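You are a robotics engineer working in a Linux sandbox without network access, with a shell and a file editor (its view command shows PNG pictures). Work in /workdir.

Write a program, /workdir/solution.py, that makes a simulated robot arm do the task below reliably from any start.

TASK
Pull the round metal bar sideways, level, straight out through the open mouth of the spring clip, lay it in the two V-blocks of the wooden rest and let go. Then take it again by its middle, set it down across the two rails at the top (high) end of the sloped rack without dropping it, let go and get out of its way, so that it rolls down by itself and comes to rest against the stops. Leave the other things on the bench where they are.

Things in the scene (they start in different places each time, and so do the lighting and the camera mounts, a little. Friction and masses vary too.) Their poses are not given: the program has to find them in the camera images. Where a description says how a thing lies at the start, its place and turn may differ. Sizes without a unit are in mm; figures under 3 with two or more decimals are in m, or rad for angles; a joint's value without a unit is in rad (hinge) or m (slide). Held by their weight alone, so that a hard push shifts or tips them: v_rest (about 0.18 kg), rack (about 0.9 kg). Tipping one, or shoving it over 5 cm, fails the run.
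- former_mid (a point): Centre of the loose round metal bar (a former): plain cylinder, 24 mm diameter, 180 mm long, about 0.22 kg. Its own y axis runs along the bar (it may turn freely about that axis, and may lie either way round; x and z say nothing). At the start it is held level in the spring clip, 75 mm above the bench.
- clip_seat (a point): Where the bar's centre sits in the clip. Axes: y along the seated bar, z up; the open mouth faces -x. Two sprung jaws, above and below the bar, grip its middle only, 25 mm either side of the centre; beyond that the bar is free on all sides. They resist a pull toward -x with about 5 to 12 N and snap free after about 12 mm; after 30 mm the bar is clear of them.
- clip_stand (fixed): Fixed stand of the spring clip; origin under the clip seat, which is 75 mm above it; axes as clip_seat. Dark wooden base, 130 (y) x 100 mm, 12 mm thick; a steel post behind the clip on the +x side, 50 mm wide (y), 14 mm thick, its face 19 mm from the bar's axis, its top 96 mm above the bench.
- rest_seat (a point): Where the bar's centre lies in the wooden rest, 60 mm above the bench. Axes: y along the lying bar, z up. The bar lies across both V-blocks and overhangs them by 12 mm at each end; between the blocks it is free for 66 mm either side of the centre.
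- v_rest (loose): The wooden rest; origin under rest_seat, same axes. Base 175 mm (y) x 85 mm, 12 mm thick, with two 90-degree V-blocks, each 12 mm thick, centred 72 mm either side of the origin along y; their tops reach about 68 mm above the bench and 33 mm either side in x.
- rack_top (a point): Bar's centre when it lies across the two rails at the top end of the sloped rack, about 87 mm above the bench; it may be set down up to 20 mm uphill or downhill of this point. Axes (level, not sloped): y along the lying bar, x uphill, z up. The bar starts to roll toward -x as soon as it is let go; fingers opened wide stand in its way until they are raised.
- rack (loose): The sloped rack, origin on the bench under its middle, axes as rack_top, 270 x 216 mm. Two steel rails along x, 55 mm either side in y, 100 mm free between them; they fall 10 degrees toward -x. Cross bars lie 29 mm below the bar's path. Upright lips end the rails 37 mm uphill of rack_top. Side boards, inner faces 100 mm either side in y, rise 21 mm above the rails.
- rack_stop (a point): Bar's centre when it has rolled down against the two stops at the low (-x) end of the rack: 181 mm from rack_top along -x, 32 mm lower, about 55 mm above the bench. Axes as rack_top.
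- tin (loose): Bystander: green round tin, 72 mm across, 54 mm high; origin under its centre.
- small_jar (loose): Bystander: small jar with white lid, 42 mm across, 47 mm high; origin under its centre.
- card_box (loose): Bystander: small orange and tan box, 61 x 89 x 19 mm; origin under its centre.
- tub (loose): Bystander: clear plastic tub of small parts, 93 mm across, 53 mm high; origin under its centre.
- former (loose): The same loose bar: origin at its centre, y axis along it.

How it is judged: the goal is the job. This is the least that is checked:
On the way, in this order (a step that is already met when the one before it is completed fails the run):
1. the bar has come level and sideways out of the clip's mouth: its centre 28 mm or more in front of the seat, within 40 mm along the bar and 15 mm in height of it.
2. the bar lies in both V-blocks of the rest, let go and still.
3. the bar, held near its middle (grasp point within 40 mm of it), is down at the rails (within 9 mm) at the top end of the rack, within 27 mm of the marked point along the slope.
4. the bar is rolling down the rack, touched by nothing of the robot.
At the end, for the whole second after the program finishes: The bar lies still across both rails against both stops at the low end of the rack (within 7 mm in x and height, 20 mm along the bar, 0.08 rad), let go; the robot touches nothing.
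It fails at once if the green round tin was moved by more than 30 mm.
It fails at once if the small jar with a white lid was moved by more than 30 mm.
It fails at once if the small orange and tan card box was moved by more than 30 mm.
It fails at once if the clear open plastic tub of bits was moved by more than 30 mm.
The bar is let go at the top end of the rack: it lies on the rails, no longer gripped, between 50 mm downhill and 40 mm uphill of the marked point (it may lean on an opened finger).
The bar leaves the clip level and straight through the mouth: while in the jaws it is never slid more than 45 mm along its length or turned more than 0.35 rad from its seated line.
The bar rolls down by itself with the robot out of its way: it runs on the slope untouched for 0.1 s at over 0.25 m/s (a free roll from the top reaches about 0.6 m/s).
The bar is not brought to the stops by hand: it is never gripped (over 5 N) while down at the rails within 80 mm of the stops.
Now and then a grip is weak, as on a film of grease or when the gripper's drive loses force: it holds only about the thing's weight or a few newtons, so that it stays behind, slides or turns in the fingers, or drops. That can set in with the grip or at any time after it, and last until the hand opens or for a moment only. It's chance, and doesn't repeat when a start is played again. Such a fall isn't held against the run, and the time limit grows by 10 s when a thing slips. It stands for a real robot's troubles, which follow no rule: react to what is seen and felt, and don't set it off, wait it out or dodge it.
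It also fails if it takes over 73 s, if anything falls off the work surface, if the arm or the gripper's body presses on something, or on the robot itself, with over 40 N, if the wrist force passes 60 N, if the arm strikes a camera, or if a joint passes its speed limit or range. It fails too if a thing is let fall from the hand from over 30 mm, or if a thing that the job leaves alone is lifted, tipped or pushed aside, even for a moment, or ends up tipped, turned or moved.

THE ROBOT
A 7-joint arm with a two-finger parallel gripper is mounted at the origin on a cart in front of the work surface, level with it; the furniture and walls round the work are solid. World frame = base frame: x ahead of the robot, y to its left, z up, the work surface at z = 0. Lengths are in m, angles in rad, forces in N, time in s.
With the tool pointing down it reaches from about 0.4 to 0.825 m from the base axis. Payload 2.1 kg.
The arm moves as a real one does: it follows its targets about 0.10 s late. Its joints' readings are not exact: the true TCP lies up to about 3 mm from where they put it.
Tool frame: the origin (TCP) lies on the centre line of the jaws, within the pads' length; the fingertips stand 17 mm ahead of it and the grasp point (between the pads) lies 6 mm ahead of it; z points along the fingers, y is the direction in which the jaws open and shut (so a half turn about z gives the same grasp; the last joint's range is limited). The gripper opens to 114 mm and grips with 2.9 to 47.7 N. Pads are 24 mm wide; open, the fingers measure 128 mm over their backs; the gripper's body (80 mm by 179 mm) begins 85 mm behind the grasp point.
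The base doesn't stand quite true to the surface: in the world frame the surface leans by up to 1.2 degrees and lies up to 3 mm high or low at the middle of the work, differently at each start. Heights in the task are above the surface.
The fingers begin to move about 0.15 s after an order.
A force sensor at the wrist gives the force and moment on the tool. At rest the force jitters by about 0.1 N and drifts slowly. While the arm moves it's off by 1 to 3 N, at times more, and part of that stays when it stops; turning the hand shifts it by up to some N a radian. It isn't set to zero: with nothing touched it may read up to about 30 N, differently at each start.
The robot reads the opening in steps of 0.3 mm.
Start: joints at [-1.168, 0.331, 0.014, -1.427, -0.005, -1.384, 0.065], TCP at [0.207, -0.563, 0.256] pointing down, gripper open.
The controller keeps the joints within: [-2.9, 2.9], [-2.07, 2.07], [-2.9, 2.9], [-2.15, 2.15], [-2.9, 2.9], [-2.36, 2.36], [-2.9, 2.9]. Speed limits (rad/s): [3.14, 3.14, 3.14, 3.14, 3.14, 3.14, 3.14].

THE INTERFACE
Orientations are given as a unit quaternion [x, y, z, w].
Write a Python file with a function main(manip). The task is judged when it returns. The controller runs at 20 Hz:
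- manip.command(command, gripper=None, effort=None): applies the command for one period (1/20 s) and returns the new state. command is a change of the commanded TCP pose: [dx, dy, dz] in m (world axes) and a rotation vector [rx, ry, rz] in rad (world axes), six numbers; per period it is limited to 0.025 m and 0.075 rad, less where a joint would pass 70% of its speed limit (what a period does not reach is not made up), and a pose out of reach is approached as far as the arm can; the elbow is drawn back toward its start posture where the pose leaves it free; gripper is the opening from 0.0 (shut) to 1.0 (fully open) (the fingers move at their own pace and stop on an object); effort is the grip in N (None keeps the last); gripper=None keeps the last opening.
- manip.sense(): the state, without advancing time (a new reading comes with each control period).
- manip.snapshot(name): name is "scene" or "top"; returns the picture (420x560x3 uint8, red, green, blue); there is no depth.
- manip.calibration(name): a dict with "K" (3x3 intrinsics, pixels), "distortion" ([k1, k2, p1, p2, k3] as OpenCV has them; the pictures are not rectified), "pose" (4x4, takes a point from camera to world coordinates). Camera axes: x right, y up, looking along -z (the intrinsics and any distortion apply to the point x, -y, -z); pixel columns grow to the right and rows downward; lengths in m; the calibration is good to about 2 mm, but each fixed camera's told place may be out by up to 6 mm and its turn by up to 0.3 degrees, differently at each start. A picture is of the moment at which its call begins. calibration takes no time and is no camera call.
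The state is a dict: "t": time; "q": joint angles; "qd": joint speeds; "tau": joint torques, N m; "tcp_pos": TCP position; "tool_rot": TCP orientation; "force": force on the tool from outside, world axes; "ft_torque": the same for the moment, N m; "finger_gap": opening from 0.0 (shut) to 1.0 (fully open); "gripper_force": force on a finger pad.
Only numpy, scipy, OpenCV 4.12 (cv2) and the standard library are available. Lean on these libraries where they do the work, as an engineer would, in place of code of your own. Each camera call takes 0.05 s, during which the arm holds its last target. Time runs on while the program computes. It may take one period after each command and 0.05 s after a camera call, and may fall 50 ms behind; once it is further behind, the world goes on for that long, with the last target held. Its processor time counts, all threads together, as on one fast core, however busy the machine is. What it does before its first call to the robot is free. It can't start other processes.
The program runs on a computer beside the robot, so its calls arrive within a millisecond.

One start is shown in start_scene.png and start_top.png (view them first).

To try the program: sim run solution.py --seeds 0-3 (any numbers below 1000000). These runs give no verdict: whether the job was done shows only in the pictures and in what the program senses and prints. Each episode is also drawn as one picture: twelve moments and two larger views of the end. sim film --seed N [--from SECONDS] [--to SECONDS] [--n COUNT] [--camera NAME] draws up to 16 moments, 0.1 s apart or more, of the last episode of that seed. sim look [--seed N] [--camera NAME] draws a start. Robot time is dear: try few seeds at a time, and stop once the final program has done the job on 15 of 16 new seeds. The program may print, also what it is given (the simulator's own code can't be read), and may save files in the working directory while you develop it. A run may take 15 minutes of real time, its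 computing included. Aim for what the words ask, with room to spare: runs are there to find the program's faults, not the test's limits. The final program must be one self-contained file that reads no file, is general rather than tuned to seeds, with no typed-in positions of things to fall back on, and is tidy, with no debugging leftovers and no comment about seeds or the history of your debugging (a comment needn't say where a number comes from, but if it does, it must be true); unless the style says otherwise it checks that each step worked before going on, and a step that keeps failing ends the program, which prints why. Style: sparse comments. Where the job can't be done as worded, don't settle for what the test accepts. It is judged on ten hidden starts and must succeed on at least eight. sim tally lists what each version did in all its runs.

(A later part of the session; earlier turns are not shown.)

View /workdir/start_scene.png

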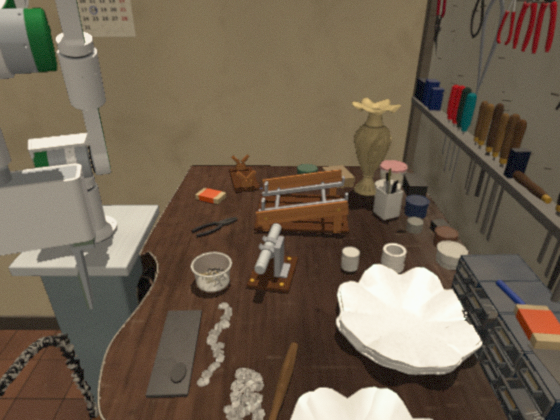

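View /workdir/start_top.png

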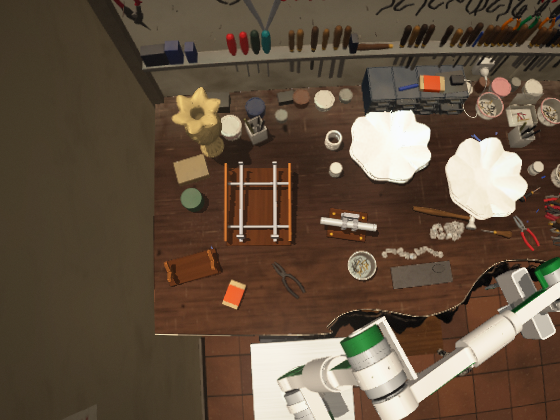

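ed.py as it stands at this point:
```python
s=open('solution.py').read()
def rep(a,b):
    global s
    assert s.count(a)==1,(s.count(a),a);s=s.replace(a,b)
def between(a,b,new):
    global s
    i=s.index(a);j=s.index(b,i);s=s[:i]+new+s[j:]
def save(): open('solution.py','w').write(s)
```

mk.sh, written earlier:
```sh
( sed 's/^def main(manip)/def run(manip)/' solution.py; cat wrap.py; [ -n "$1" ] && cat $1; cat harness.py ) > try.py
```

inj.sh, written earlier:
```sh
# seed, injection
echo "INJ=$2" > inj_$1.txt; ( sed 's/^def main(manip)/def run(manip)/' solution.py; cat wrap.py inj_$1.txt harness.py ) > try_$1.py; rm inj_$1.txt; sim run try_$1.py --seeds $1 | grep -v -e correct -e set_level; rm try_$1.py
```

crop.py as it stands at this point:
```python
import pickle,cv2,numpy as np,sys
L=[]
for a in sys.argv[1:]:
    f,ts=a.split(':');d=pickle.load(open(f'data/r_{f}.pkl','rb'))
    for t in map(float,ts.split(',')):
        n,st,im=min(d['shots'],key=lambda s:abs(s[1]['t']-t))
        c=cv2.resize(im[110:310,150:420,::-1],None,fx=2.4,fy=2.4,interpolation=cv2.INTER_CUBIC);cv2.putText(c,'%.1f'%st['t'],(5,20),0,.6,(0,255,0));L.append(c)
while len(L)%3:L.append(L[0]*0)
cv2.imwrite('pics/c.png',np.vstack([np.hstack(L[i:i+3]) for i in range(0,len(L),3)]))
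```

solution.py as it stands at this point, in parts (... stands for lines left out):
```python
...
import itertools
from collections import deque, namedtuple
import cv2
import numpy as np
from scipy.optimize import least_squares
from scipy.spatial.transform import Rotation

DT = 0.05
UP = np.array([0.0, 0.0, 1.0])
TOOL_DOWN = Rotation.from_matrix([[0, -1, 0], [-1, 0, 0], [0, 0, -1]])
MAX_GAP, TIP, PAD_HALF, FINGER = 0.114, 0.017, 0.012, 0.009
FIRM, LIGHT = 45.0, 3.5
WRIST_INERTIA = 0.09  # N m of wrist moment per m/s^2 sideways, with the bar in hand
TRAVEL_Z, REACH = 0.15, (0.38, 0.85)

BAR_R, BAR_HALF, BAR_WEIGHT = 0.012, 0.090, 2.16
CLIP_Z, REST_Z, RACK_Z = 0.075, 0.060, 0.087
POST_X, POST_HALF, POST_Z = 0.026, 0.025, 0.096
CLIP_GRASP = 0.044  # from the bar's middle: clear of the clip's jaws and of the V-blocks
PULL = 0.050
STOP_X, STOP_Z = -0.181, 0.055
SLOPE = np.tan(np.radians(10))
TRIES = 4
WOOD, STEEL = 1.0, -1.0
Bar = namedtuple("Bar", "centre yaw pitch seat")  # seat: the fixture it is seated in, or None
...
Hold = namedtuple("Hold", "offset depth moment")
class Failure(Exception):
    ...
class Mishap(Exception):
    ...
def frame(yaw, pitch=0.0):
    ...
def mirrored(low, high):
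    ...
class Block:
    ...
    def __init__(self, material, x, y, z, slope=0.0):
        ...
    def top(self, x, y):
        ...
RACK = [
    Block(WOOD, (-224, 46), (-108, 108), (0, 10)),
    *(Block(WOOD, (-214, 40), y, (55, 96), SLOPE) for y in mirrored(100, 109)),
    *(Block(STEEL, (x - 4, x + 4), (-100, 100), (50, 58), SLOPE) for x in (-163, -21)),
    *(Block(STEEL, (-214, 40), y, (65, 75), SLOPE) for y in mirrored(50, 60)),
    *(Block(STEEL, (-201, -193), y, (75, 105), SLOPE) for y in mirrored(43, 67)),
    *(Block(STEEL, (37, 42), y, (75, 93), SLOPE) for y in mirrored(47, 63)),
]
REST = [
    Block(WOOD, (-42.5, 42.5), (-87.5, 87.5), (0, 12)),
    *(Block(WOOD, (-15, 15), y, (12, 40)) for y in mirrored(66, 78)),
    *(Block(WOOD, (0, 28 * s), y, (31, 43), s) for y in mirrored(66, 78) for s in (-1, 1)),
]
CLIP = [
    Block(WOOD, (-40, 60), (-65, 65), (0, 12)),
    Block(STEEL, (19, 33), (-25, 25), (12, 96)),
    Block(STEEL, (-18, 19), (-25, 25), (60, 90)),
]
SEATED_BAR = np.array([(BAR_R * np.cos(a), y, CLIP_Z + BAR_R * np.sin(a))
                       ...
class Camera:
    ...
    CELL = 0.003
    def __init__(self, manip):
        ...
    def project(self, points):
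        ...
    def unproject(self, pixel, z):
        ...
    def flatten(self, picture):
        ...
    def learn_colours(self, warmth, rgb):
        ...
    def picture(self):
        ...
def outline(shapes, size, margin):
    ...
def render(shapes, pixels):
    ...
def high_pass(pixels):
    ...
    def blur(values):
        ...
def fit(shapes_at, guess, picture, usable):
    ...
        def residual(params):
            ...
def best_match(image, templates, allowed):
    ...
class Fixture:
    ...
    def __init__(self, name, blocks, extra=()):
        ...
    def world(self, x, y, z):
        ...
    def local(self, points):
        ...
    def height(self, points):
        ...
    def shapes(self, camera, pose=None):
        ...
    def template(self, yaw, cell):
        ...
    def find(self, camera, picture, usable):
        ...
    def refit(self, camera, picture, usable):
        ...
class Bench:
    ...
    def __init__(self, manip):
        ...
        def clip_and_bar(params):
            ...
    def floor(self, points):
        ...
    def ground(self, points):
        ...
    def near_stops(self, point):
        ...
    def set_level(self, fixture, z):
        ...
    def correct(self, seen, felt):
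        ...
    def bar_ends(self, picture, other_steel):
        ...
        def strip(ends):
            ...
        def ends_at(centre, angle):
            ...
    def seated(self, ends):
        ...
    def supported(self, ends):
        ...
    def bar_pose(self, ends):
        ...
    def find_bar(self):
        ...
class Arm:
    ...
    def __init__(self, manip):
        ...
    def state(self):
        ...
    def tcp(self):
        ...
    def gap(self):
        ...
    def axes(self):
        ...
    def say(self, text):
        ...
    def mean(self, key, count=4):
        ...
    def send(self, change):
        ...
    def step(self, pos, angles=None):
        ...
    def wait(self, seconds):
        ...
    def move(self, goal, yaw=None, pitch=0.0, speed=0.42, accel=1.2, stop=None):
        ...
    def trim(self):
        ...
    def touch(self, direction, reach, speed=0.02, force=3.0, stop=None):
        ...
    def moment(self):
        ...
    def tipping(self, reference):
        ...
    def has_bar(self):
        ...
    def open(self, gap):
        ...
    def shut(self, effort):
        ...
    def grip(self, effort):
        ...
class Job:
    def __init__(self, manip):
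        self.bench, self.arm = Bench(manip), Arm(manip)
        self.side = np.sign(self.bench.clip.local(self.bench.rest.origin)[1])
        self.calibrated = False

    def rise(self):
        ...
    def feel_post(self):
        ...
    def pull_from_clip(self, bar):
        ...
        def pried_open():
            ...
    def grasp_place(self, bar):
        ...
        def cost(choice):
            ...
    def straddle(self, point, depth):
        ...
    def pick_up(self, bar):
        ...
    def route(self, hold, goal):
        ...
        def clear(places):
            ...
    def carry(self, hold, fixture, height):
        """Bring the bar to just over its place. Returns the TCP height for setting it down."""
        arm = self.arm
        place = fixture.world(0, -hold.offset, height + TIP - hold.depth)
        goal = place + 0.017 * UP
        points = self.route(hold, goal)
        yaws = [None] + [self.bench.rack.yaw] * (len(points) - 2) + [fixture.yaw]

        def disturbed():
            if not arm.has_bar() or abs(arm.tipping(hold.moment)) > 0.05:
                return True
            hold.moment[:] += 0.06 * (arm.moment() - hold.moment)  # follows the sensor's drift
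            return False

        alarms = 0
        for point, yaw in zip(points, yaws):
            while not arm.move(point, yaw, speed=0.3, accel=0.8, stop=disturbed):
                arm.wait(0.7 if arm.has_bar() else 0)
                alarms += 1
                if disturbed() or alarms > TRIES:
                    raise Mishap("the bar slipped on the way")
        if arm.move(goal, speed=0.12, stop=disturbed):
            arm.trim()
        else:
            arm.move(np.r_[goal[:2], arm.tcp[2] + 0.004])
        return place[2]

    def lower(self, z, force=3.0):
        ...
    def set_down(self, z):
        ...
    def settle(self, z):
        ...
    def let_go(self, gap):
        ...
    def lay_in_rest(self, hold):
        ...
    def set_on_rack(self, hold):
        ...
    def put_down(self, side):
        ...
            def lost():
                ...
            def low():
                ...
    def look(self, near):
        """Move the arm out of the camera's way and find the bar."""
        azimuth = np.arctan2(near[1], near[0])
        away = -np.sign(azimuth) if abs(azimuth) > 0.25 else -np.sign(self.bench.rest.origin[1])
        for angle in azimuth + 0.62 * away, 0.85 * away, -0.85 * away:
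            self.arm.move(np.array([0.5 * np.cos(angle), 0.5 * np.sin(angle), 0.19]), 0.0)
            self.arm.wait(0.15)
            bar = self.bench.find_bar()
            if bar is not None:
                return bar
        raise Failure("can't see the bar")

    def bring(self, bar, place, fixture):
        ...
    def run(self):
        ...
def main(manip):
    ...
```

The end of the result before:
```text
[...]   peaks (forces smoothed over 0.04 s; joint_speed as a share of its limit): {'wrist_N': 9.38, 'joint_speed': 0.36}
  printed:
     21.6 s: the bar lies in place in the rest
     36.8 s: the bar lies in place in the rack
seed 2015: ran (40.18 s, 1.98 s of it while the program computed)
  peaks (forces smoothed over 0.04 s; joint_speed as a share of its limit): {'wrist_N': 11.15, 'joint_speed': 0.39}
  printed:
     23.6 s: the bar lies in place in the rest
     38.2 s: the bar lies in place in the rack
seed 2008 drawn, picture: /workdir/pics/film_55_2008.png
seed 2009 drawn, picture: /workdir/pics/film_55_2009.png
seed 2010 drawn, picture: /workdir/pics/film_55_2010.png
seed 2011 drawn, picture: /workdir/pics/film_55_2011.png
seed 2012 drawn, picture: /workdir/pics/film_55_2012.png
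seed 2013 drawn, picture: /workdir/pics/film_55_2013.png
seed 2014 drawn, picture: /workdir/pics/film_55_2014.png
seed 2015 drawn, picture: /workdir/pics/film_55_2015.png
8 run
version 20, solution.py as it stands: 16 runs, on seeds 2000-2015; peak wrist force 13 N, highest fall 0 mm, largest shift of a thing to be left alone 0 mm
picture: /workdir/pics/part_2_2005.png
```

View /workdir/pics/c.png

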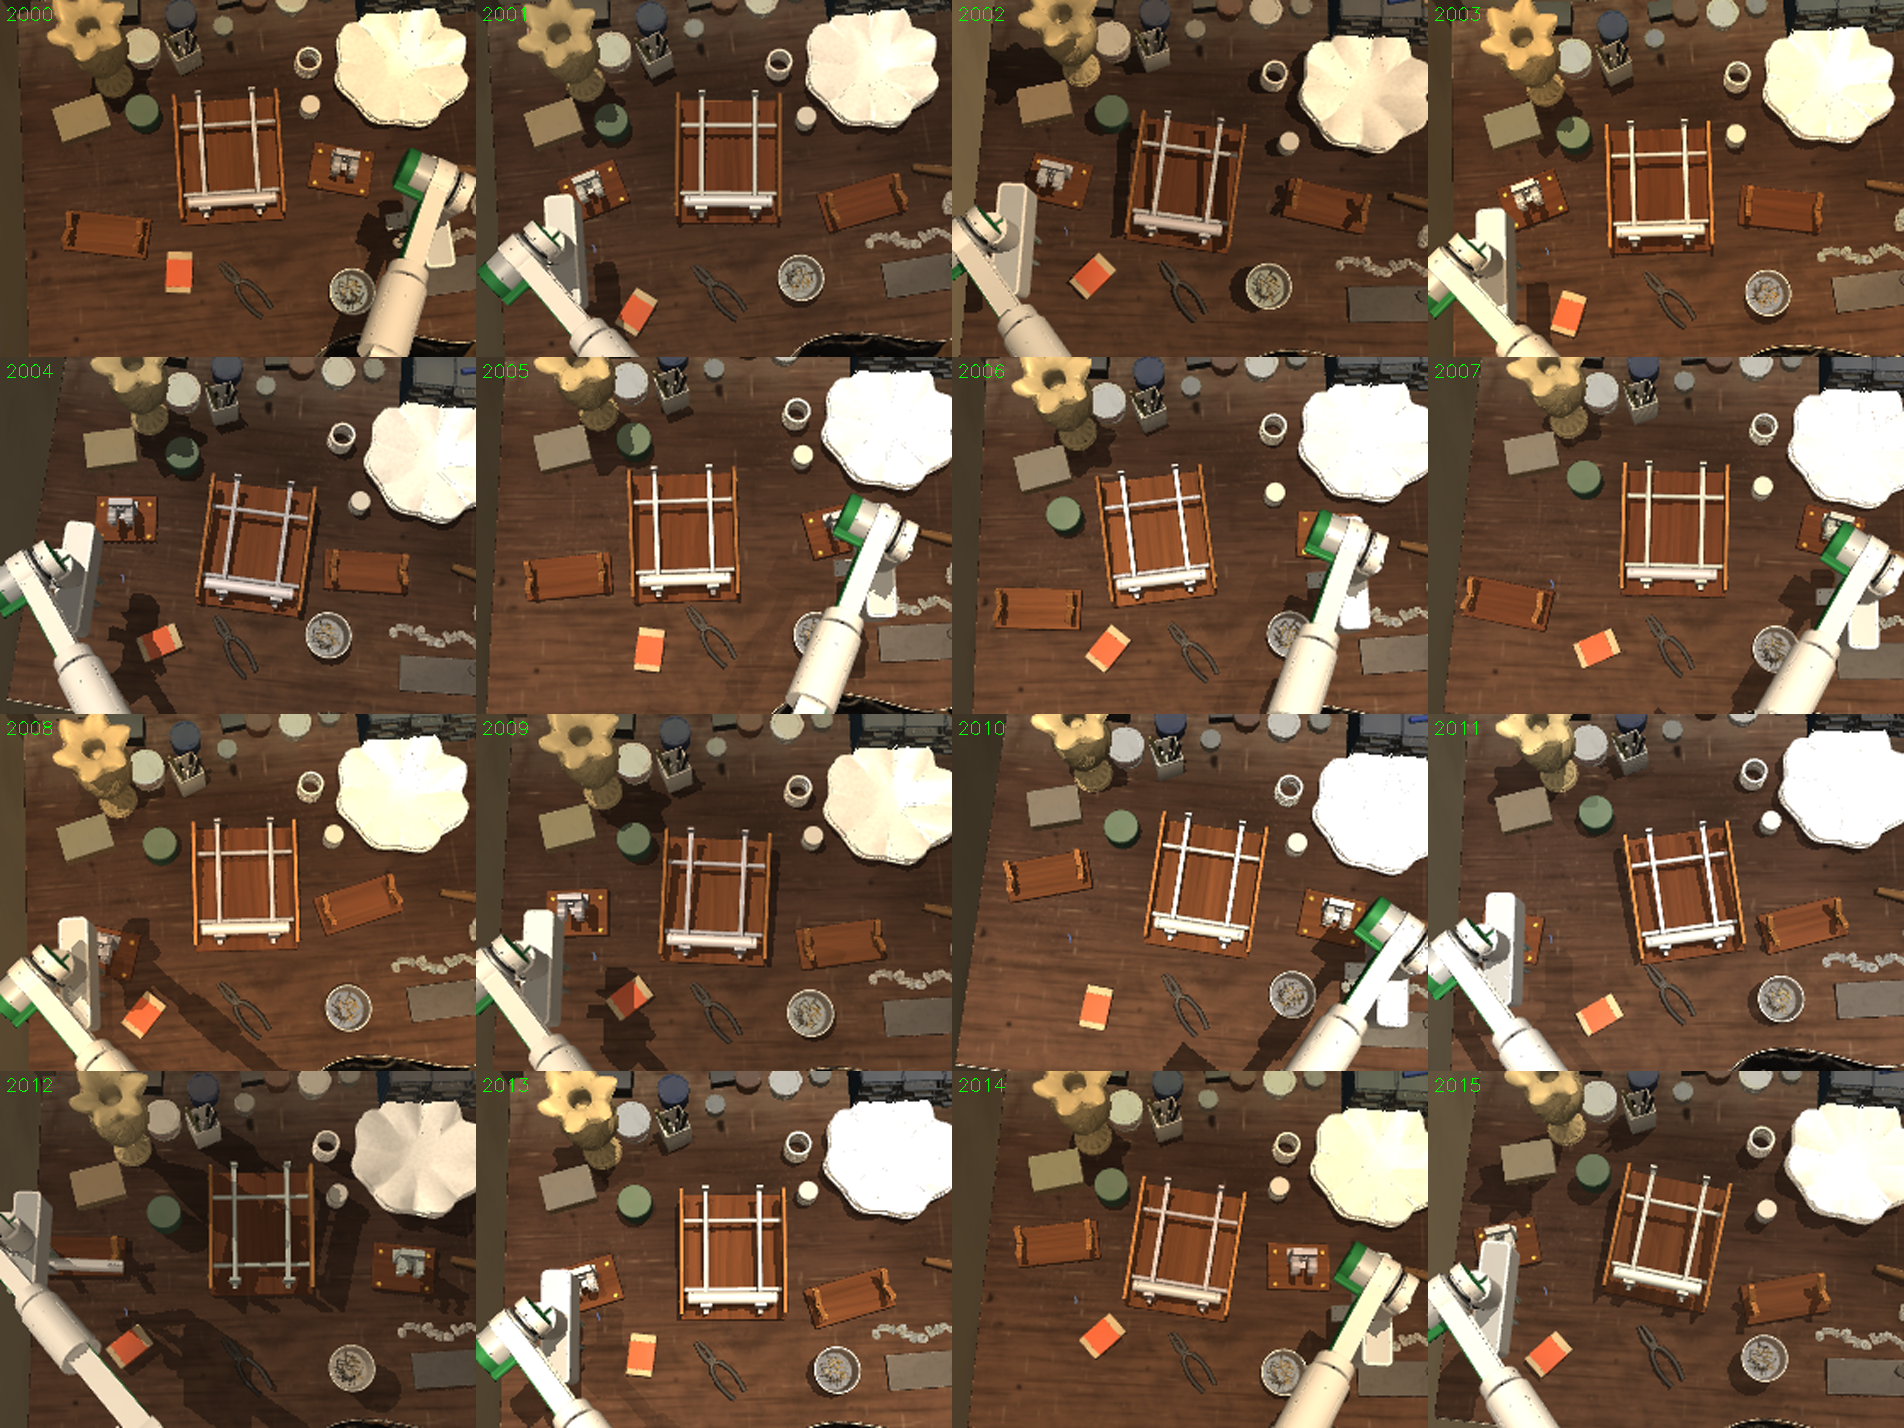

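```bash
cd /workdir; sim film --seed 2009 --from 29.5 --to 35 --n 12;  sim film --seed 2012 --from 15 --to 15.8 --n 4 --camera top
```

View /workdir/pics/part_2_2005.png

View /workdir/pics/part_3_2009.png

View /workdir/pics/part_4_2012.png

```text
picture: /workdir/pics/part_3_2009.png
picture: /workdir/pics/part_4_2012.png
```

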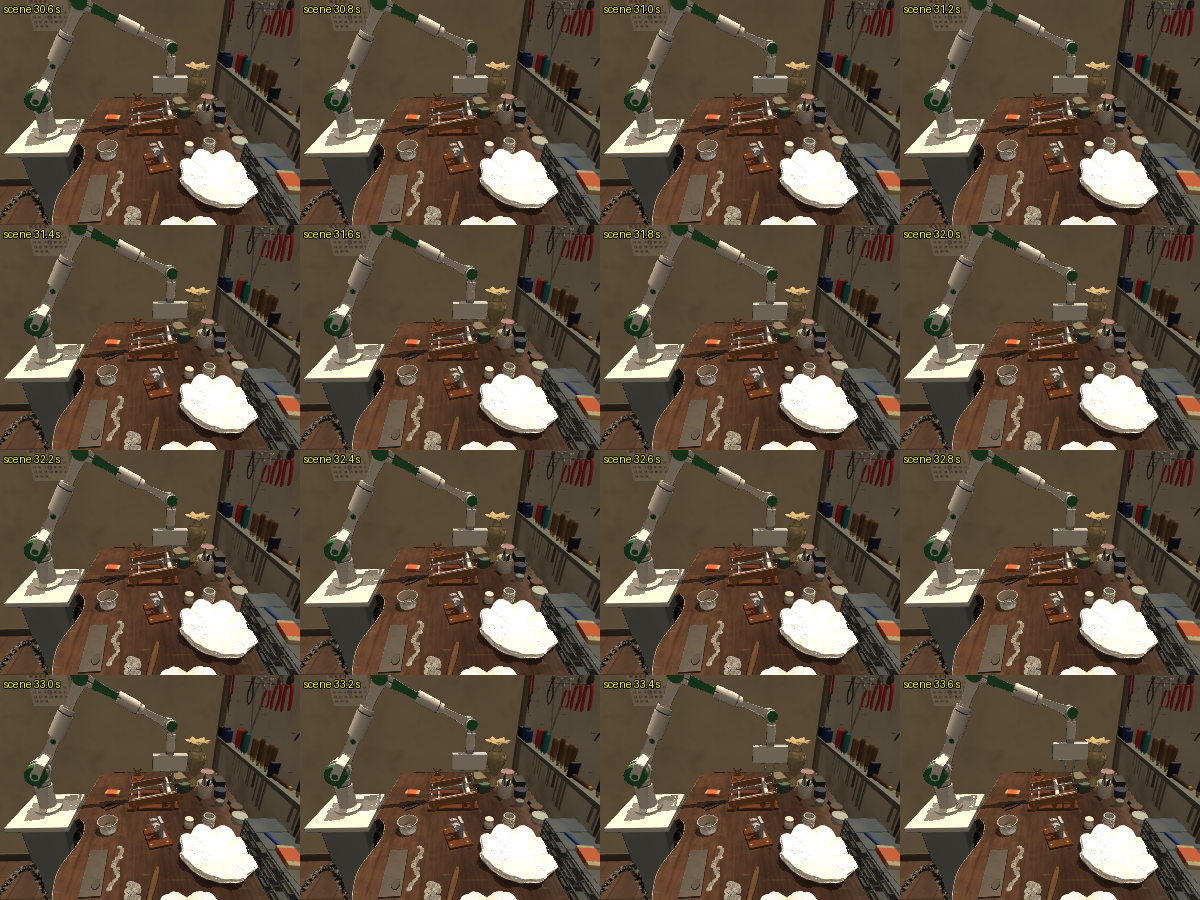

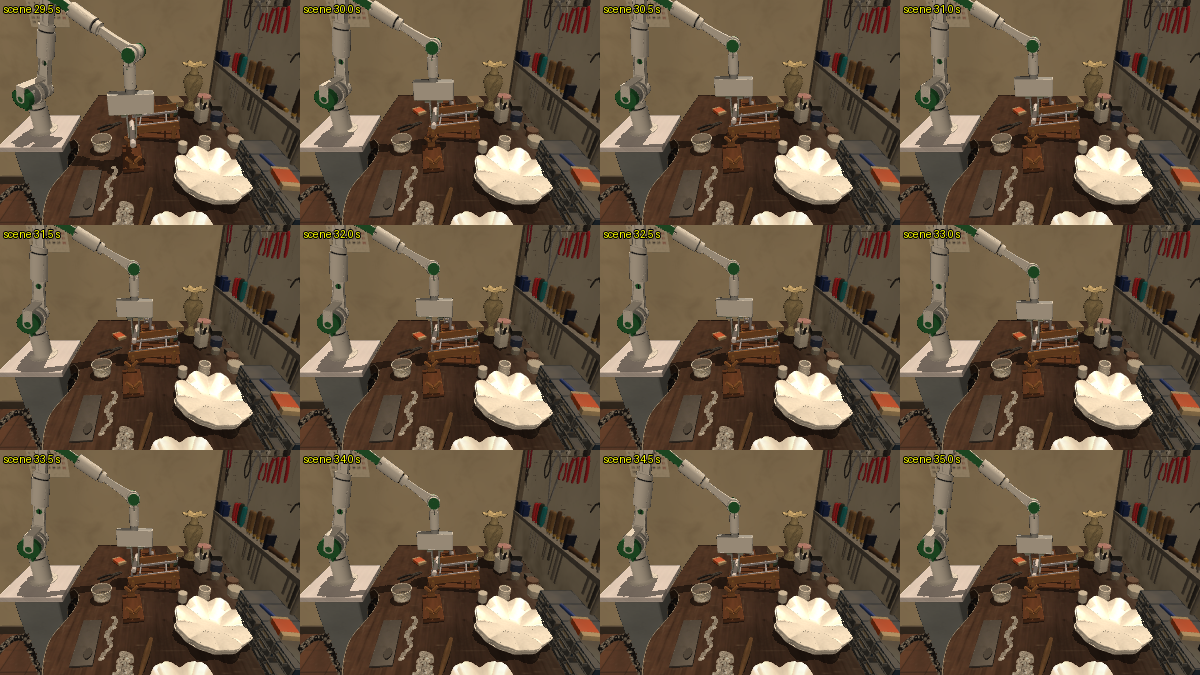

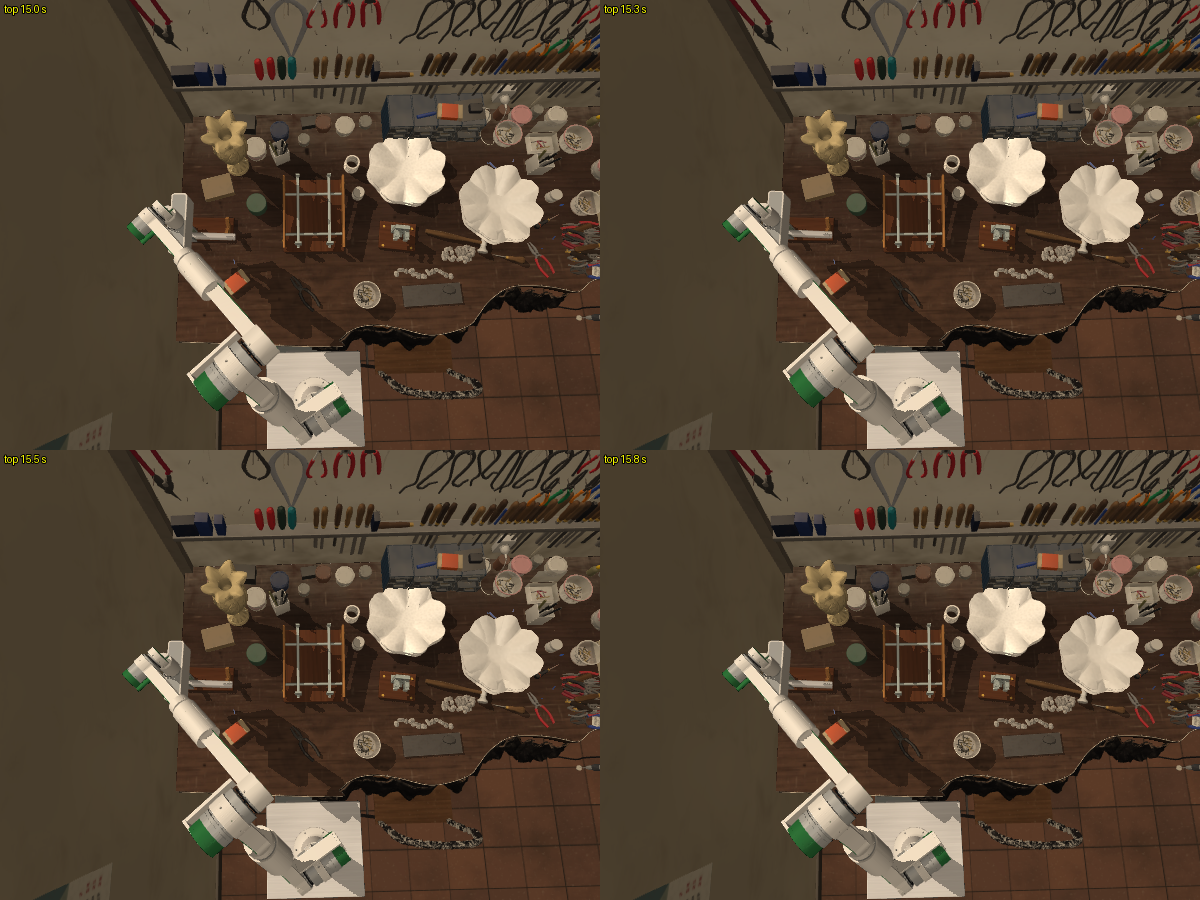

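```bash
cd /workdir; python3 - <<'E'
from ed import *
rep('''        self.side = np.sign(self.bench.clip.local(self.bench.rest.origin)[1])
''','''        # The end of the bar to take at the clip: the leading one, unless the wall is too near.
        clip_y, rest_y = self.bench.clip.origin[1], self.bench.rest.origin[1]
        self.side = 1 if clip_y < rest_y < LEFT_LIMIT - CLIP_GRASP else -1
''')
rep("TRAVEL_Z, REACH = 0.15, (0.38, 0.85)\n","TRAVEL_Z, REACH = 0.15, (0.38, 0.85)\nLEFT_LIMIT = 0.33  # where there is a choice: the wrist stands out toward the wall on the left\n")
rep('''            self.arm.move(np.array([0.5 * np.cos(angle), 0.5 * np.sin(angle), 0.19]), 0.0)
''','''            y = min(0.5 * np.sin(angle), LEFT_LIMIT)
            self.arm.move(np.array([0.5 * np.cos(angle), y, 0.19]), 0.0)
''')
rep("abs(arm.tipping(hold.moment)) > 0.05:","abs(arm.tipping(hold.moment)) > limit:")
rep('''[fixture.yaw]

''','''[fixture.yaw]
        limit = 0.05 if abs(hold.offset) > 0.025 else 0.15  # held by its middle, it can't swing

''')
save()
E
sh mk.sh; sim run try.py --seeds 2012 > o1 & sh inj.sh 3 "('carry',0,1.6,99,'weak')" > o2; wait; cat o1 o2; rm o1 o2
python3 - <<'E'
import pickle,glob,numpy as np
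for f in sorted(glob.glob('data/r_*')):
    L=pickle.load(open(f,'rb'))['log'];l=max(L,key=lambda l:l['tcp_pos'][1])
    if l['tcp_pos'][1]>.35:print(f,l['tcp_pos'].round(3),l['q'].round(2),l['tau'].round(1))
E
```

```text
seed 2012: ran (39.63 s, 1.62 s of it while the program computed)
  peaks (forces smoothed over 0.04 s; joint_speed as a share of its limit): {'wrist_N': 10.88, 'joint_speed': 0.38}
  printed:
       [6.9] correct (array([0.0007, 0.0053, 0.0046]), array([ 0.5549, -0.3193,  0.096 ]))
       [6.9] set_level ('clip with the bar', 0.0046)
       [10.4] correct (array([ 0.0027, -0.0003,  0.    ]), array([ 0.5298, -0.3108,  0.0796]))
       [11.5] pull_from_clip [0.0396 0.015 ]
       [18.5] lower -0.0046
       [19.2] lower -0.0049
       [20.1] set_level ('rest', -0.0049)
       [22.3] look ('rest', array([0.0002, 0.0021, 0.06  ]), 'rack', array([-0.1353,  0.3788,  0.0546]), array([-0.0702, -0.    ]), array([-0.0723, -0.0165]))
     21.8 s: the bar lies in place in the rest
       [28.2] pick_up [-0.      0.0169]
       [34.5] lower -0.0006
       [35.2] lower -0.001
       [38.3] look ('rest', array([-0.0304, -0.3787,  0.0604]), 'rack', array([-0.1828,  0.0011,  0.055 ]), array([-0.0137, -0.    ]), array([-0.0685, -0.0116]))
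     37.8 s: the bar lies in place in the rack
    data/r_22260183.pkl
seed 2012 drawn, picture: /workdir/pics/film_56_2012.png
1 run
seed 3: ran (56.23 s, 2.58 s of it while the program computed)
  peaks (forces smoothed over 0.04 s; joint_speed as a share of its limit): {'wrist_N': 23.59, 'joint_speed': 0.38}
  printed:
     11.0 s: weak grip, 5.2 N
       [13.3] pull_from_clip [0.0483 0.015 ]
       INJECT ('carry', 0, 1.6, 99, 'weak') 14.94 [ 0.4559 -0.1903  0.1282]
     16.8 s: the bar slipped on the way
       [24.0] look ('rest', array([-0.0089, -0.4737,  0.0075]), 'rack', array([-0.238 , -0.1066,  0.0075]), array([-0.0172, -0.0164]), array([-0.062 ,  0.0286]))
     23.3 s: the bar is at [ 0.453 -0.122  0.007] and has to be taken again
       [30.2] pick_up [0.024  0.0122]
       [35.5] lower -0.0008
       [36.6] lower None
       [39.8] look ('rest', array([-0.0013,  0.0002,  0.06  ]), 'rack', array([-0.1875,  0.3677,  0.0552]), array([-0.0761, -0.    ]), array([-0.0729,  0.0289]))
     39.0 s: the bar lies in place in the rest
       [45.5] pick_up [-0.      0.0172]
       [51.3] lower -0.0018
       [52.0] lower -0.0022
       [54.9] look ('rest', array([ 0.0341, -0.3664,  0.0598]), 'rack', array([-0.1839, -0.0007,  0.055 ]), array([ 0.0242, -0.    ]), array([-0.0731,  0.0303]))
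     54.5 s: the bar lies in place in the rack
    data/r_22295818.pkl
seed 3 drawn, picture: /workdir/pics/film_57_3.png
1 run
data/r_18621288.pkl [0.495 0.391 0.073] [ 0.65  0.51  0.1  -1.59 -0.06 -1.04  2.41] [  1.5 -19.4  -1.5   7.2  -0.1   0.2  -0.1]
data/r_18629530.pkl [0.329 0.376 0.19 ] [ 0.65  0.13  0.31 -1.83 -0.04 -1.19  2.54] [ 1.2 -9.9 -1.  11.8 -0.5 -0.3  0. ]
data/r_18641547.pkl [0.518 0.384 0.11 ] [ 0.6   0.49  0.14 -1.52 -0.07 -1.12  2.59] [  1.2 -18.3  -1.5   7.   -0.1   0.    0. ]
data/r_18858359.pkl [0.457 0.352 0.122] [ 0.61  0.35  0.14 -1.71 -0.06 -1.08  2.54] [  1.2 -15.1  -1.2   7.7  -0.2   0.    0. ]
data/r_20050284.pkl [0.517 0.384 0.104] [ 0.6   0.5   0.13 -1.53 -0.07 -1.11  2.59] [  1.2 -18.4  -1.6   7.1  -0.1  -0.   -0.1]
data/r_21724136.pkl [0.479 0.355 0.123] [ 0.54  0.38  0.2  -1.66 -0.08 -1.1   2.44] [ -0.2 -26.6  -2.8   6.7  -0.3  -0.   -0.1]
data/r_21726625.pkl [0.467 0.365 0.1  ] [ 0.63  0.41  0.13 -1.68 -0.06 -1.05  2.64] [  1.1 -16.4  -1.6   6.8  -0.1  -0.2  -0. ]
data/r_22260183.pkl [0.541 0.37  0.109] [ 0.62  0.53  0.06 -1.47 -0.03 -1.14  2.26] [ -0.4 -29.2  -2.6   8.7  -0.6   0.3  -0.1]
data/r_22295818.pkl [0.492 0.355 0.138] [ 0.64  0.41  0.06 -1.59 -0.03 -1.14  2.35] [  1.4 -15.4  -1.7   6.2  -0.2   0.2   0.1]
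```

```bash
cd /workdir; awk 'length>100' solution.py; sed -n '1,/^class Arm/p' solution.py | sed -n '1,36p;84,135p;205,320p'; sim run solution.py --seeds 3000-3007 | grep -v -e drawn -e printed
```

```text
"""Pull the bar out of its clip, lay it in the V-rest, then let it roll down the rack."""
import itertools
from collections import deque, namedtuple

import cv2
import numpy as np
from scipy.optimize import least_squares
from scipy.spatial.transform import Rotation

DT = 0.05
UP = np.array([0.0, 0.0, 1.0])
TOOL_DOWN = Rotation.from_matrix([[0, -1, 0], [-1, 0, 0], [0, 0, -1]])
MAX_GAP, TIP, PAD_HALF, FINGER = 0.114, 0.017, 0.012, 0.009
FIRM, LIGHT = 45.0, 3.5
WRIST_INERTIA = 0.09  # N m of wrist moment per m/s^2 sideways, with the bar in hand
TRAVEL_Z, REACH = 0.15, (0.38, 0.85)
LEFT_LIMIT = 0.33  # where there is a choice: the wrist stands out toward the wall on the left

BAR_R, BAR_HALF, BAR_WEIGHT = 0.012, 0.090, 2.16
CLIP_Z, REST_Z, RACK_Z = 0.075, 0.060, 0.087
POST_X, POST_HALF, POST_Z = 0.026, 0.025, 0.096
CLIP_GRASP = 0.044  # from the bar's middle: clear of the clip's jaws and of the V-blocks
PULL = 0.050
STOP_X, STOP_Z = -0.181, 0.055
SLOPE = np.tan(np.radians(10))
TRIES = 4

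WOOD, STEEL = 1.0, -1.0
Bar = namedtuple("Bar", "centre yaw pitch seat")  # seat: the fixture it is seated in, or None
# The bar's centre lies `offset` along the bar from the hand and `depth` above the fingertips.
Hold = namedtuple("Hold", "offset depth moment")


class Failure(Exception):
    """The job can't go on."""

                       for y in (-BAR_HALF, BAR_HALF) for a in np.arange(12) * np.pi / 6])


class Camera:
    """The overhead camera. Pictures are read as material: wood +1, bench 0, steel -1."""
    CELL = 0.003

    def __init__(self, manip):
        self.manip = manip
        calibration = manip.calibration("top")
        self.K = np.array(calibration["K"])
        self.distortion = np.array(calibration["distortion"])
        pose = np.array(calibration["pose"])
        self.axes, self.position = pose[:3, :3] * (1, -1, -1), pose[:3, 3]
        x, y = np.mgrid[0.2:0.95:self.CELL, -0.6:0.62:self.CELL]
        self.grid = np.dstack([x, y, np.zeros_like(x)])
        self.grid_pixels = self.project(self.grid + 0.04 * UP).astype(np.float32)
        self.work = self.bench = self.steel = None

    def project(self, points):
        p = (points - self.position) @ self.axes
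        xy = p[..., :2] / p[..., 2:]
        r2 = (xy ** 2).sum(-1, keepdims=True)
        k1, k2, _, _, k3 = self.distortion
        return xy * (1 + r2 * (k1 + r2 * (k2 + r2 * k3))) * self.K.diagonal()[:2] + self.K[:2, 2]

    def unproject(self, pixel, z):
        xy = cv2.undistortPoints(np.reshape(pixel, (1, 1, 2)), self.K, self.distortion)
        ray = self.axes @ np.append(xy, 1.0)
        return self.position + np.multiply.outer((z - self.position[2]) / ray[2], ray)

    def flatten(self, picture):
        return cv2.remap(picture, self.grid_pixels, None, cv2.INTER_LINEAR)

    def learn_colours(self, warmth, rgb):
        """Steel's warmth, and the bench's, which glare changes from place to place."""
        blue = rgb[..., 2]
        bright = blue > np.percentile(blue[self.work], 85)
        self.steel = np.median(warmth[self.work & bright])
        small, dull = warmth[::4, ::4], (self.work & ~bright)[::4, ::4]
        bench = np.median(small[dull])
        for sigma in 16, 11, 8, 6, 5:
            weight = dull * np.exp(-((small - bench) / 0.22) ** 2) + 1e-6
            bench = (cv2.GaussianBlur(small * weight, (0, 0), sigma)
                     / cv2.GaussianBlur(weight, (0, 0), sigma))
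        self.bench = cv2.resize(bench, warmth.shape[::-1])

    def picture(self):
        rgb = self.manip.snapshot("top").astype(np.float32) + 1.5
        warmth = np.log(rgb[..., 0] / rgb[..., 2])  # hardly changed by shadows
        if self.bench is None:
            corners = self.project(self.grid[::10, ::10].reshape(-1, 3))
        found.append((score, key, where))
    return max(found)[1:]


class Fixture:
    """A thing made of blocks that stands on the bench."""

    def __init__(self, name, blocks, extra=()):
        self.name, self.blocks = name, blocks
        self.parts = [(b.material, b.corners) for b in blocks] + list(extra)
        self.origin, self.yaw, self.match = np.zeros(3), 0.0, 0.0

    def world(self, x, y, z):
        return self.origin + frame(self.yaw) @ (x, y, z)

    def local(self, points):
        return (points - self.origin) @ frame(self.yaw)

    def height(self, points):
        x, y, _ = np.moveaxis(self.local(points), -1, 0)
        return np.max([b.top(x, y) for b in self.blocks], axis=0)

    def shapes(self, camera, pose=None):
        x, y, yaw = (*self.origin[:2], self.yaw) if pose is None else pose
        axes = frame(yaw)
        return [(m, camera.project(p @ axes.T + (x, y, self.origin[2]))) for m, p in self.parts]

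    def template(self, yaw, cell):
        half = int(max(np.hypot(p[:, 0], p[:, 1]).max() for _, p in self.parts) / cell) + 5
        template = np.zeros((2 * half + 1,) * 2, np.float32)
        for material, points in self.parts:
            cells = (points @ frame(yaw).T)[:, 1::-1] / cell + half
            cv2.fillConvexPoly(template, cv2.convexHull(cells.round().astype(np.int32)), material)
        return template

    def find(self, camera, picture, usable):
        templates = [(yaw, self.template(yaw, camera.CELL)) for yaw in np.arange(-0.6, 0.61, 0.06)]
        flat = camera.flatten(picture * usable)
        distance = np.linalg.norm(camera.grid, axis=2)
        allowed = (REACH[0] < distance) & (distance < REACH[1])
        for _ in range(2):
            yaw, (col, row) = best_match(flat, templates, allowed)
            place = camera.grid[row, col]
            pose, match = fit(lambda p: self.shapes(camera, p), [*place[:2], yaw], picture, usable)
            if match > self.match:
                self.origin[:2], self.yaw, self.match = pose[:2], pose[2], match
            allowed &= np.linalg.norm(camera.grid - place, axis=2) > 0.04
        if self.match < 0.6:
            raise Failure(f"can't find the {self.name}")

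    def refit(self, camera, picture, usable):
        """Follow a small shift, if the thing is seen about as well as at first."""
        pose, match = fit(lambda p: self.shapes(camera, p), [*self.origin[:2], self.yaw],
                          picture, usable)
        if match > self.match - 0.12:
            self.origin[:2], self.yaw = pose[:2], pose[2]


class Bench:
    """What is known of the work: fixtures, surface height and the bar."""

    def __init__(self, manip):
        self.camera = camera = Camera(manip)
        self.rack, self.rest = Fixture("rack", RACK), Fixture("rest", REST)
        self.clip = Fixture("clip with the bar", CLIP, [(STEEL, SEATED_BAR)])
        self.fixtures = self.rack, self.clip, self.rest
        picture = (camera.picture() + camera.picture()) / 2
        usable = np.ones(picture.shape, bool)
        for fixture in self.fixtures:
            fixture.find(camera, picture, usable)
            usable &= ~outline(fixture.shapes(camera), picture.shape, 1)

        def clip_and_bar(params):
            x, y, yaw, slide = params
            bar = (SEATED_BAR + (0, slide, 0)) @ frame(yaw).T + (x, y, 0)
            return self.clip.shapes(camera, (x, y, yaw))[:-1] + [(STEEL, camera.project(bar))]

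        params, _ = fit(clip_and_bar, [*self.clip.origin[:2], self.clip.yaw, 0.0], picture,
                        np.ones_like(usable))
        self.clip.origin[:2], self.clip.yaw, self.bar_slide = params[:2], params[2], params[3]
        self.old_steel = (picture < -0.4) & ~outline(clip_and_bar(params)[-1:], picture.shape, 1)
        self.levels = {}

    def floor(self, points):
        ys, zs = zip(*sorted(self.levels.values()))
        return np.interp(points[..., 1], ys, zs)

    def ground(self, points):
        return self.floor(points) + np.max([f.height(points) for f in self.fixtures], axis=0)

    def near_stops(self, point):
        """Whether the point is low by the rack's stops, where the bar must not be gripped hard."""
        x, y, z = self.rack.local(point)
        return abs(x - STOP_X) < 0.095 and abs(y) < 0.11 and z < 0.1

    def set_level(self, fixture, z):
        self.levels[fixture.name] = fixture.origin[1], z
        if len(self.levels) > 1:
            self.rack.origin[2] = self.floor(self.rack.origin)
        fixture.origin[2] = z

    def correct(self, seen, felt):
        """Move the camera and the things so that a point seen agrees with where it was felt."""
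        shift = felt - self.camera.unproject(self.camera.project(seen), felt[2])
        self.camera.position = self.camera.position + shift
        self.rack.origin += shift
        self.rest.origin += shift
        self.clip.origin[:2] += (felt - seen)[:2]

    def bar_ends(self, picture, other_steel):
        """Image points of the bar's two ends, or None."""
        camera = self.camera
        scale = camera.K[0, 0] / camera.position[2]
        radius, half = BAR_R * scale, BAR_HALF * scale

        def strip(ends):
seed 3000: ran (38.89 s, 2.19 s of it while the program computed)
  peaks (forces smoothed over 0.04 s; joint_speed as a share of its limit): {'wrist_N': 10.0, 'joint_speed': 0.43}
     22.9 s: the bar lies in place in the rest
     37.1 s: the bar lies in place in the rack
seed 3001: ran (40.15 s, 2.25 s of it while the program computed)
  peaks (forces smoothed over 0.04 s; joint_speed as a share of its limit): {'wrist_N': 9.71, 'joint_speed': 0.37}
     23.1 s: the bar lies in place in the rest
     28.2 s: weak grip, 18.2 N
     38.4 s: the bar lies in place in the rack
seed 3002: ran (37.78 s, 2.08 s of it while the program computed)
  peaks (forces smoothed over 0.04 s; joint_speed as a share of its limit): {'wrist_N': 10.75, 'joint_speed': 0.69}
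     21.7 s: the bar lies in place in the rest
     35.7 s: the bar lies in place in the rack
seed 3003: ran (38.24 s, 2.04 s of it while the program computed)
  peaks (forces smoothed over 0.04 s; joint_speed as a share of its limit): {'wrist_N': 9.38, 'joint_speed': 0.32}
     21.1 s: the bar lies in place in the rest
     36.3 s: the bar lies in place in the rack
seed 3004: ran (37.18 s, 1.98 s of it while the program computed)
  peaks (forces smoothed over 0.04 s; joint_speed as a share of its limit): {'wrist_N': 8.53, 'joint_speed': 0.35}
     21.0 s: the bar lies in place in the rest
     35.5 s: the bar lies in place in the rack
seed 3005: ran (36.33 s, 1.63 s of it while the program computed)
  peaks (forces smoothed over 0.04 s; joint_speed as a share of its limit): {'wrist_N': 12.33, 'joint_speed': 0.39}
     19.8 s: the bar lies in place in the rest
     34.5 s: the bar lies in place in the rack
seed 3006: ran (40.66 s, 1.96 s of it while the program computed)
  peaks (forces smoothed over 0.04 s; joint_speed as a share of its limit): {'wrist_N': 10.18, 'joint_speed': 0.4}
     23.2 s: the bar lies in place in the rest
     38.8 s: the bar lies in place in the rack
seed 3007: ran (39.29 s, 1.84 s of it while the program computed)
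  peaks (forces smoothed over 0.04 s; joint_speed as a share of its limit): {'wrist_N': 10.09, 'joint_speed': 0.38}
     22.7 s: the bar lies in place in the rest
     37.5 s: the bar lies in place in the rack
8 run
```

```bash
cd /workdir; sim run solution.py --seeds 3008-3015 | grep -v -e drawn -e printed; sim tally | tail -1
python3 - <<'E'
import cv2,glob,numpy as np
L=[]
for s in range(3000,3016):
    im=cv2.imread(sorted(glob.glob(f'pics/film_*_{s}.png'))[-1]);c=cv2.resize(im[795:1005,160:440],None,fx=1.7,fy=1.7,interpolation=cv2.INTER_CUBIC);cv2.putText(c,str(s),(5,20),0,.6,(0,255,0));L.append(c)
cv2.imwrite('pics/c.png',np.vstack([np.hstack(L[i:i+4]) for i in range(0,16,4)]))
E
```

View /workdir/pics/c.png

```text
seed 3008: ran (37.97 s, 2.32 s of it while the program computed)
  peaks (forces smoothed over 0.04 s; joint_speed as a share of its limit): {'wrist_N': 10.26, 'joint_speed': 0.42}
     21.4 s: the bar lies in place in the rest
     36.2 s: the bar lies in place in the rack
seed 3009: ran (39.73 s, 1.98 s of it while the program computed)
  peaks (forces smoothed over 0.04 s; joint_speed as a share of its limit): {'wrist_N': 11.93, 'joint_speed': 0.4}
     11.3 s: weak grip, 20.4 N
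     22.9 s: the bar lies in place in the rest
     38.1 s: the bar lies in place in the rack
seed 3010: ran (40.92 s, 1.77 s of it while the program computed)
  peaks (forces smoothed over 0.04 s; joint_speed as a share of its limit): {'wrist_N': 14.63, 'joint_speed': 0.41}
     12.4 s: weak grip, 18.6 N
     23.5 s: the bar lies in place in the rest
     28.6 s: weak grip, 18.8 N
     38.9 s: the bar lies in place in the rack
seed 3011: ran (38.66 s, 2.06 s of it while the program computed)
  peaks (forces smoothed over 0.04 s; joint_speed as a share of its limit): {'wrist_N': 10.27, 'joint_speed': 0.34}
     21.3 s: the bar lies in place in the rest
     36.8 s: the bar lies in place in the rack
seed 3012: ran (38.88 s, 1.77 s of it while the program computed)
  peaks (forces smoothed over 0.04 s; joint_speed as a share of its limit): {'wrist_N': 11.99, 'joint_speed': 0.39}
     22.5 s: the bar lies in place in the rest
     37.1 s: the bar lies in place in the rack
seed 3013: ran (40.67 s, 2.22 s of it while the program computed)
  peaks (forces smoothed over 0.04 s; joint_speed as a share of its limit): {'wrist_N': 11.29, 'joint_speed': 0.34}
     23.7 s: the bar lies in place in the rest
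     38.8 s: the bar lies in place in the rack
seed 3014: ran (38.37 s, 2.02 s of it while the program computed)
  peaks (forces smoothed over 0.04 s; joint_speed as a share of its limit): {'wrist_N': 12.5, 'joint_speed': 0.4}
     22.2 s: the bar lies in place in the rest
     36.6 s: the bar lies in place in the rack
seed 3015: ran (39.42 s, 1.82 s of it while the program computed)
  peaks (forces smoothed over 0.04 s; joint_speed as a share of its limit): {'wrist_N': 10.11, 'joint_speed': 0.37}
     12.3 s: weak grip, 10.9 N
     23.1 s: the bar lies in place in the rest
     37.4 s: the bar lies in place in the rack
8 run
version 23, solution.py as it stands: 16 runs, on seeds 3000-3015; peak wrist force 15 N, highest fall 0 mm, largest shift of a thing to be left alone 0 mm
```

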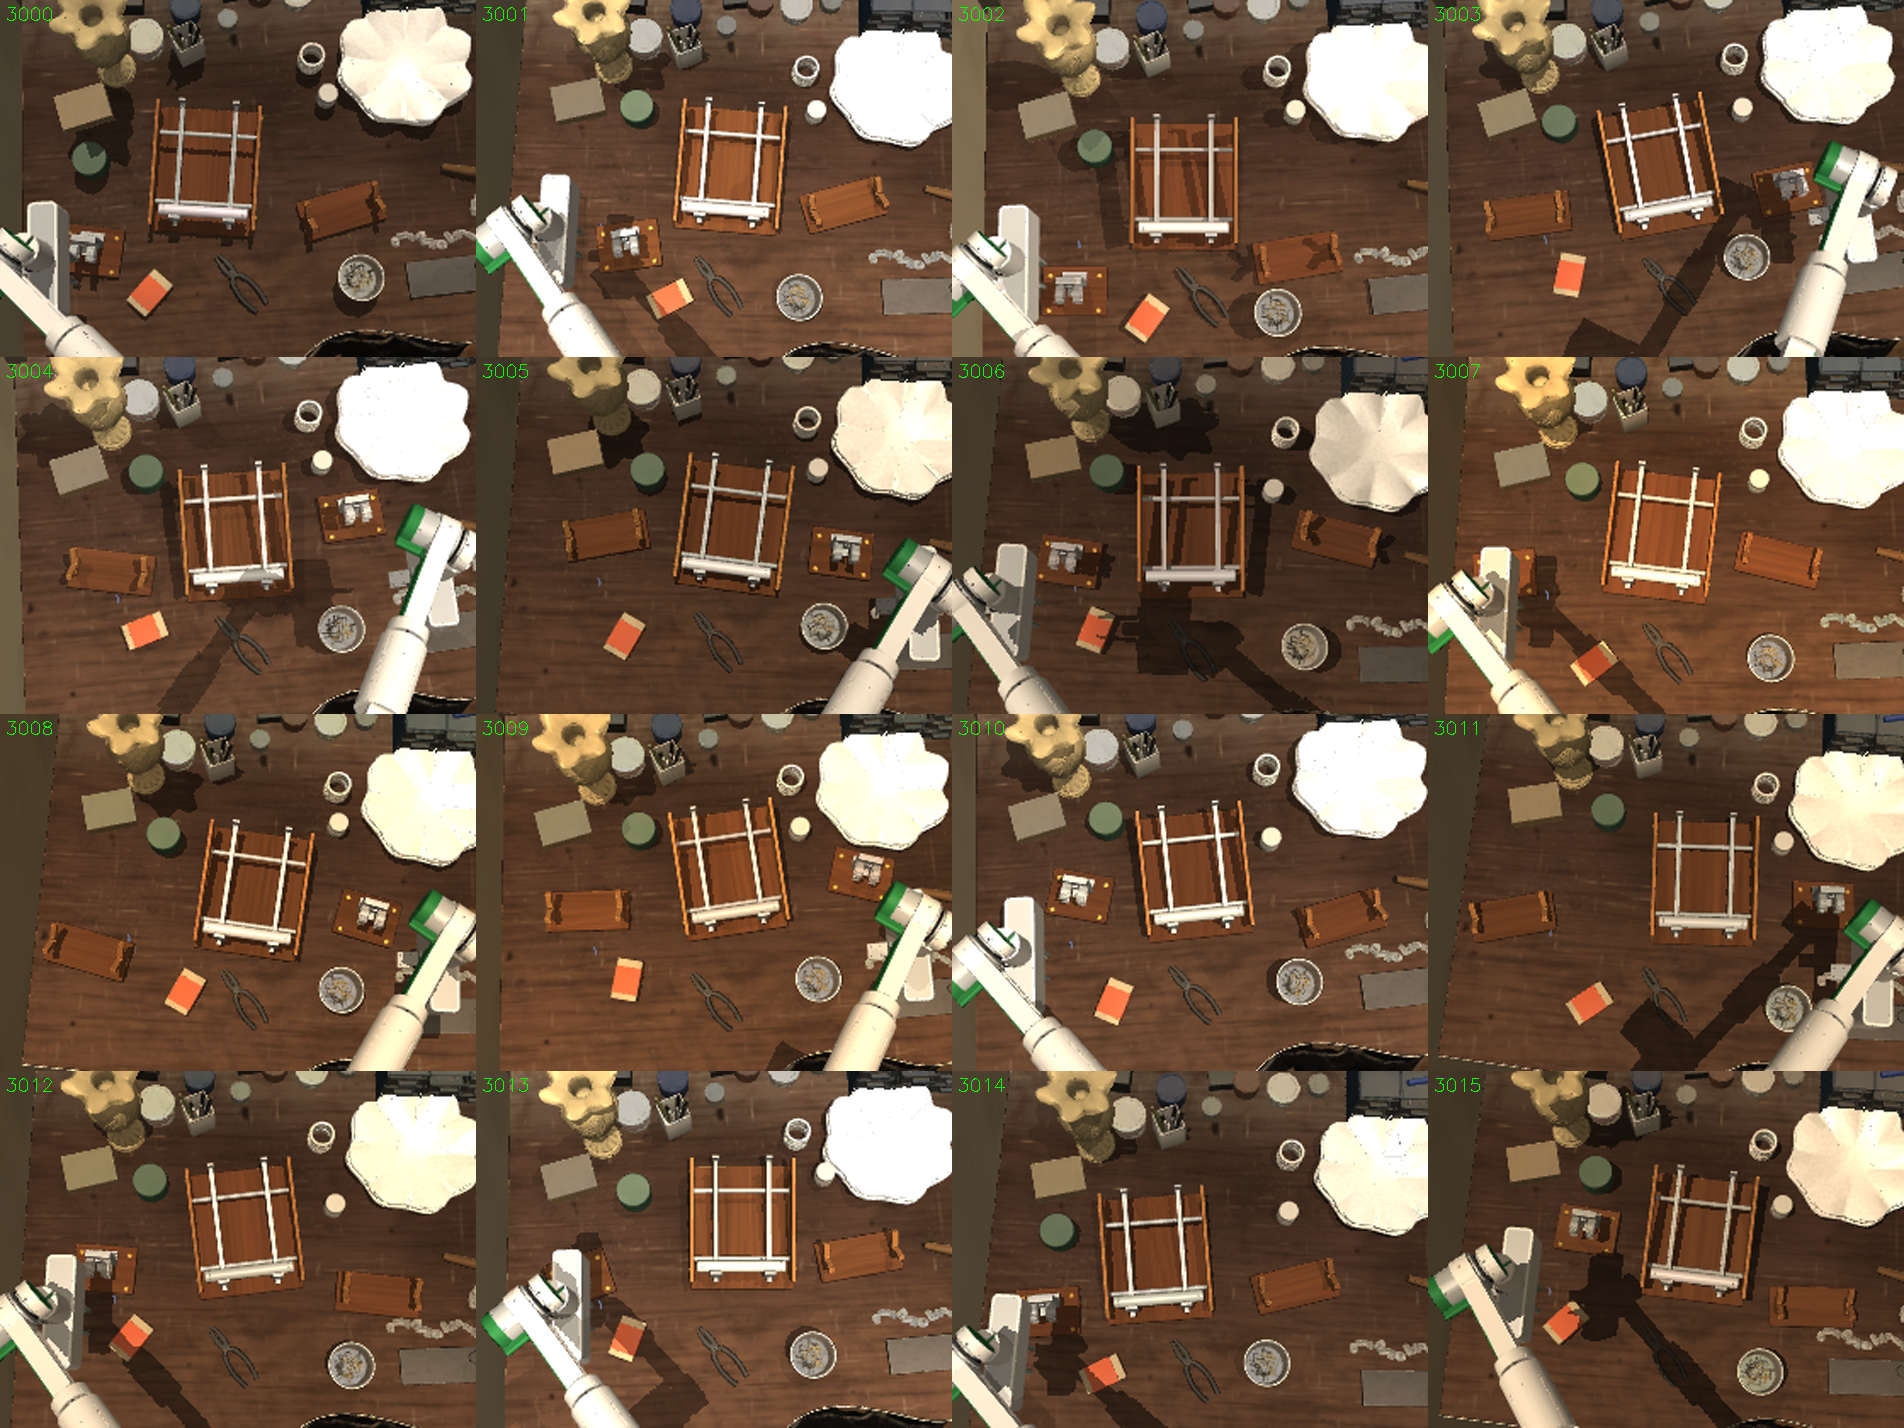

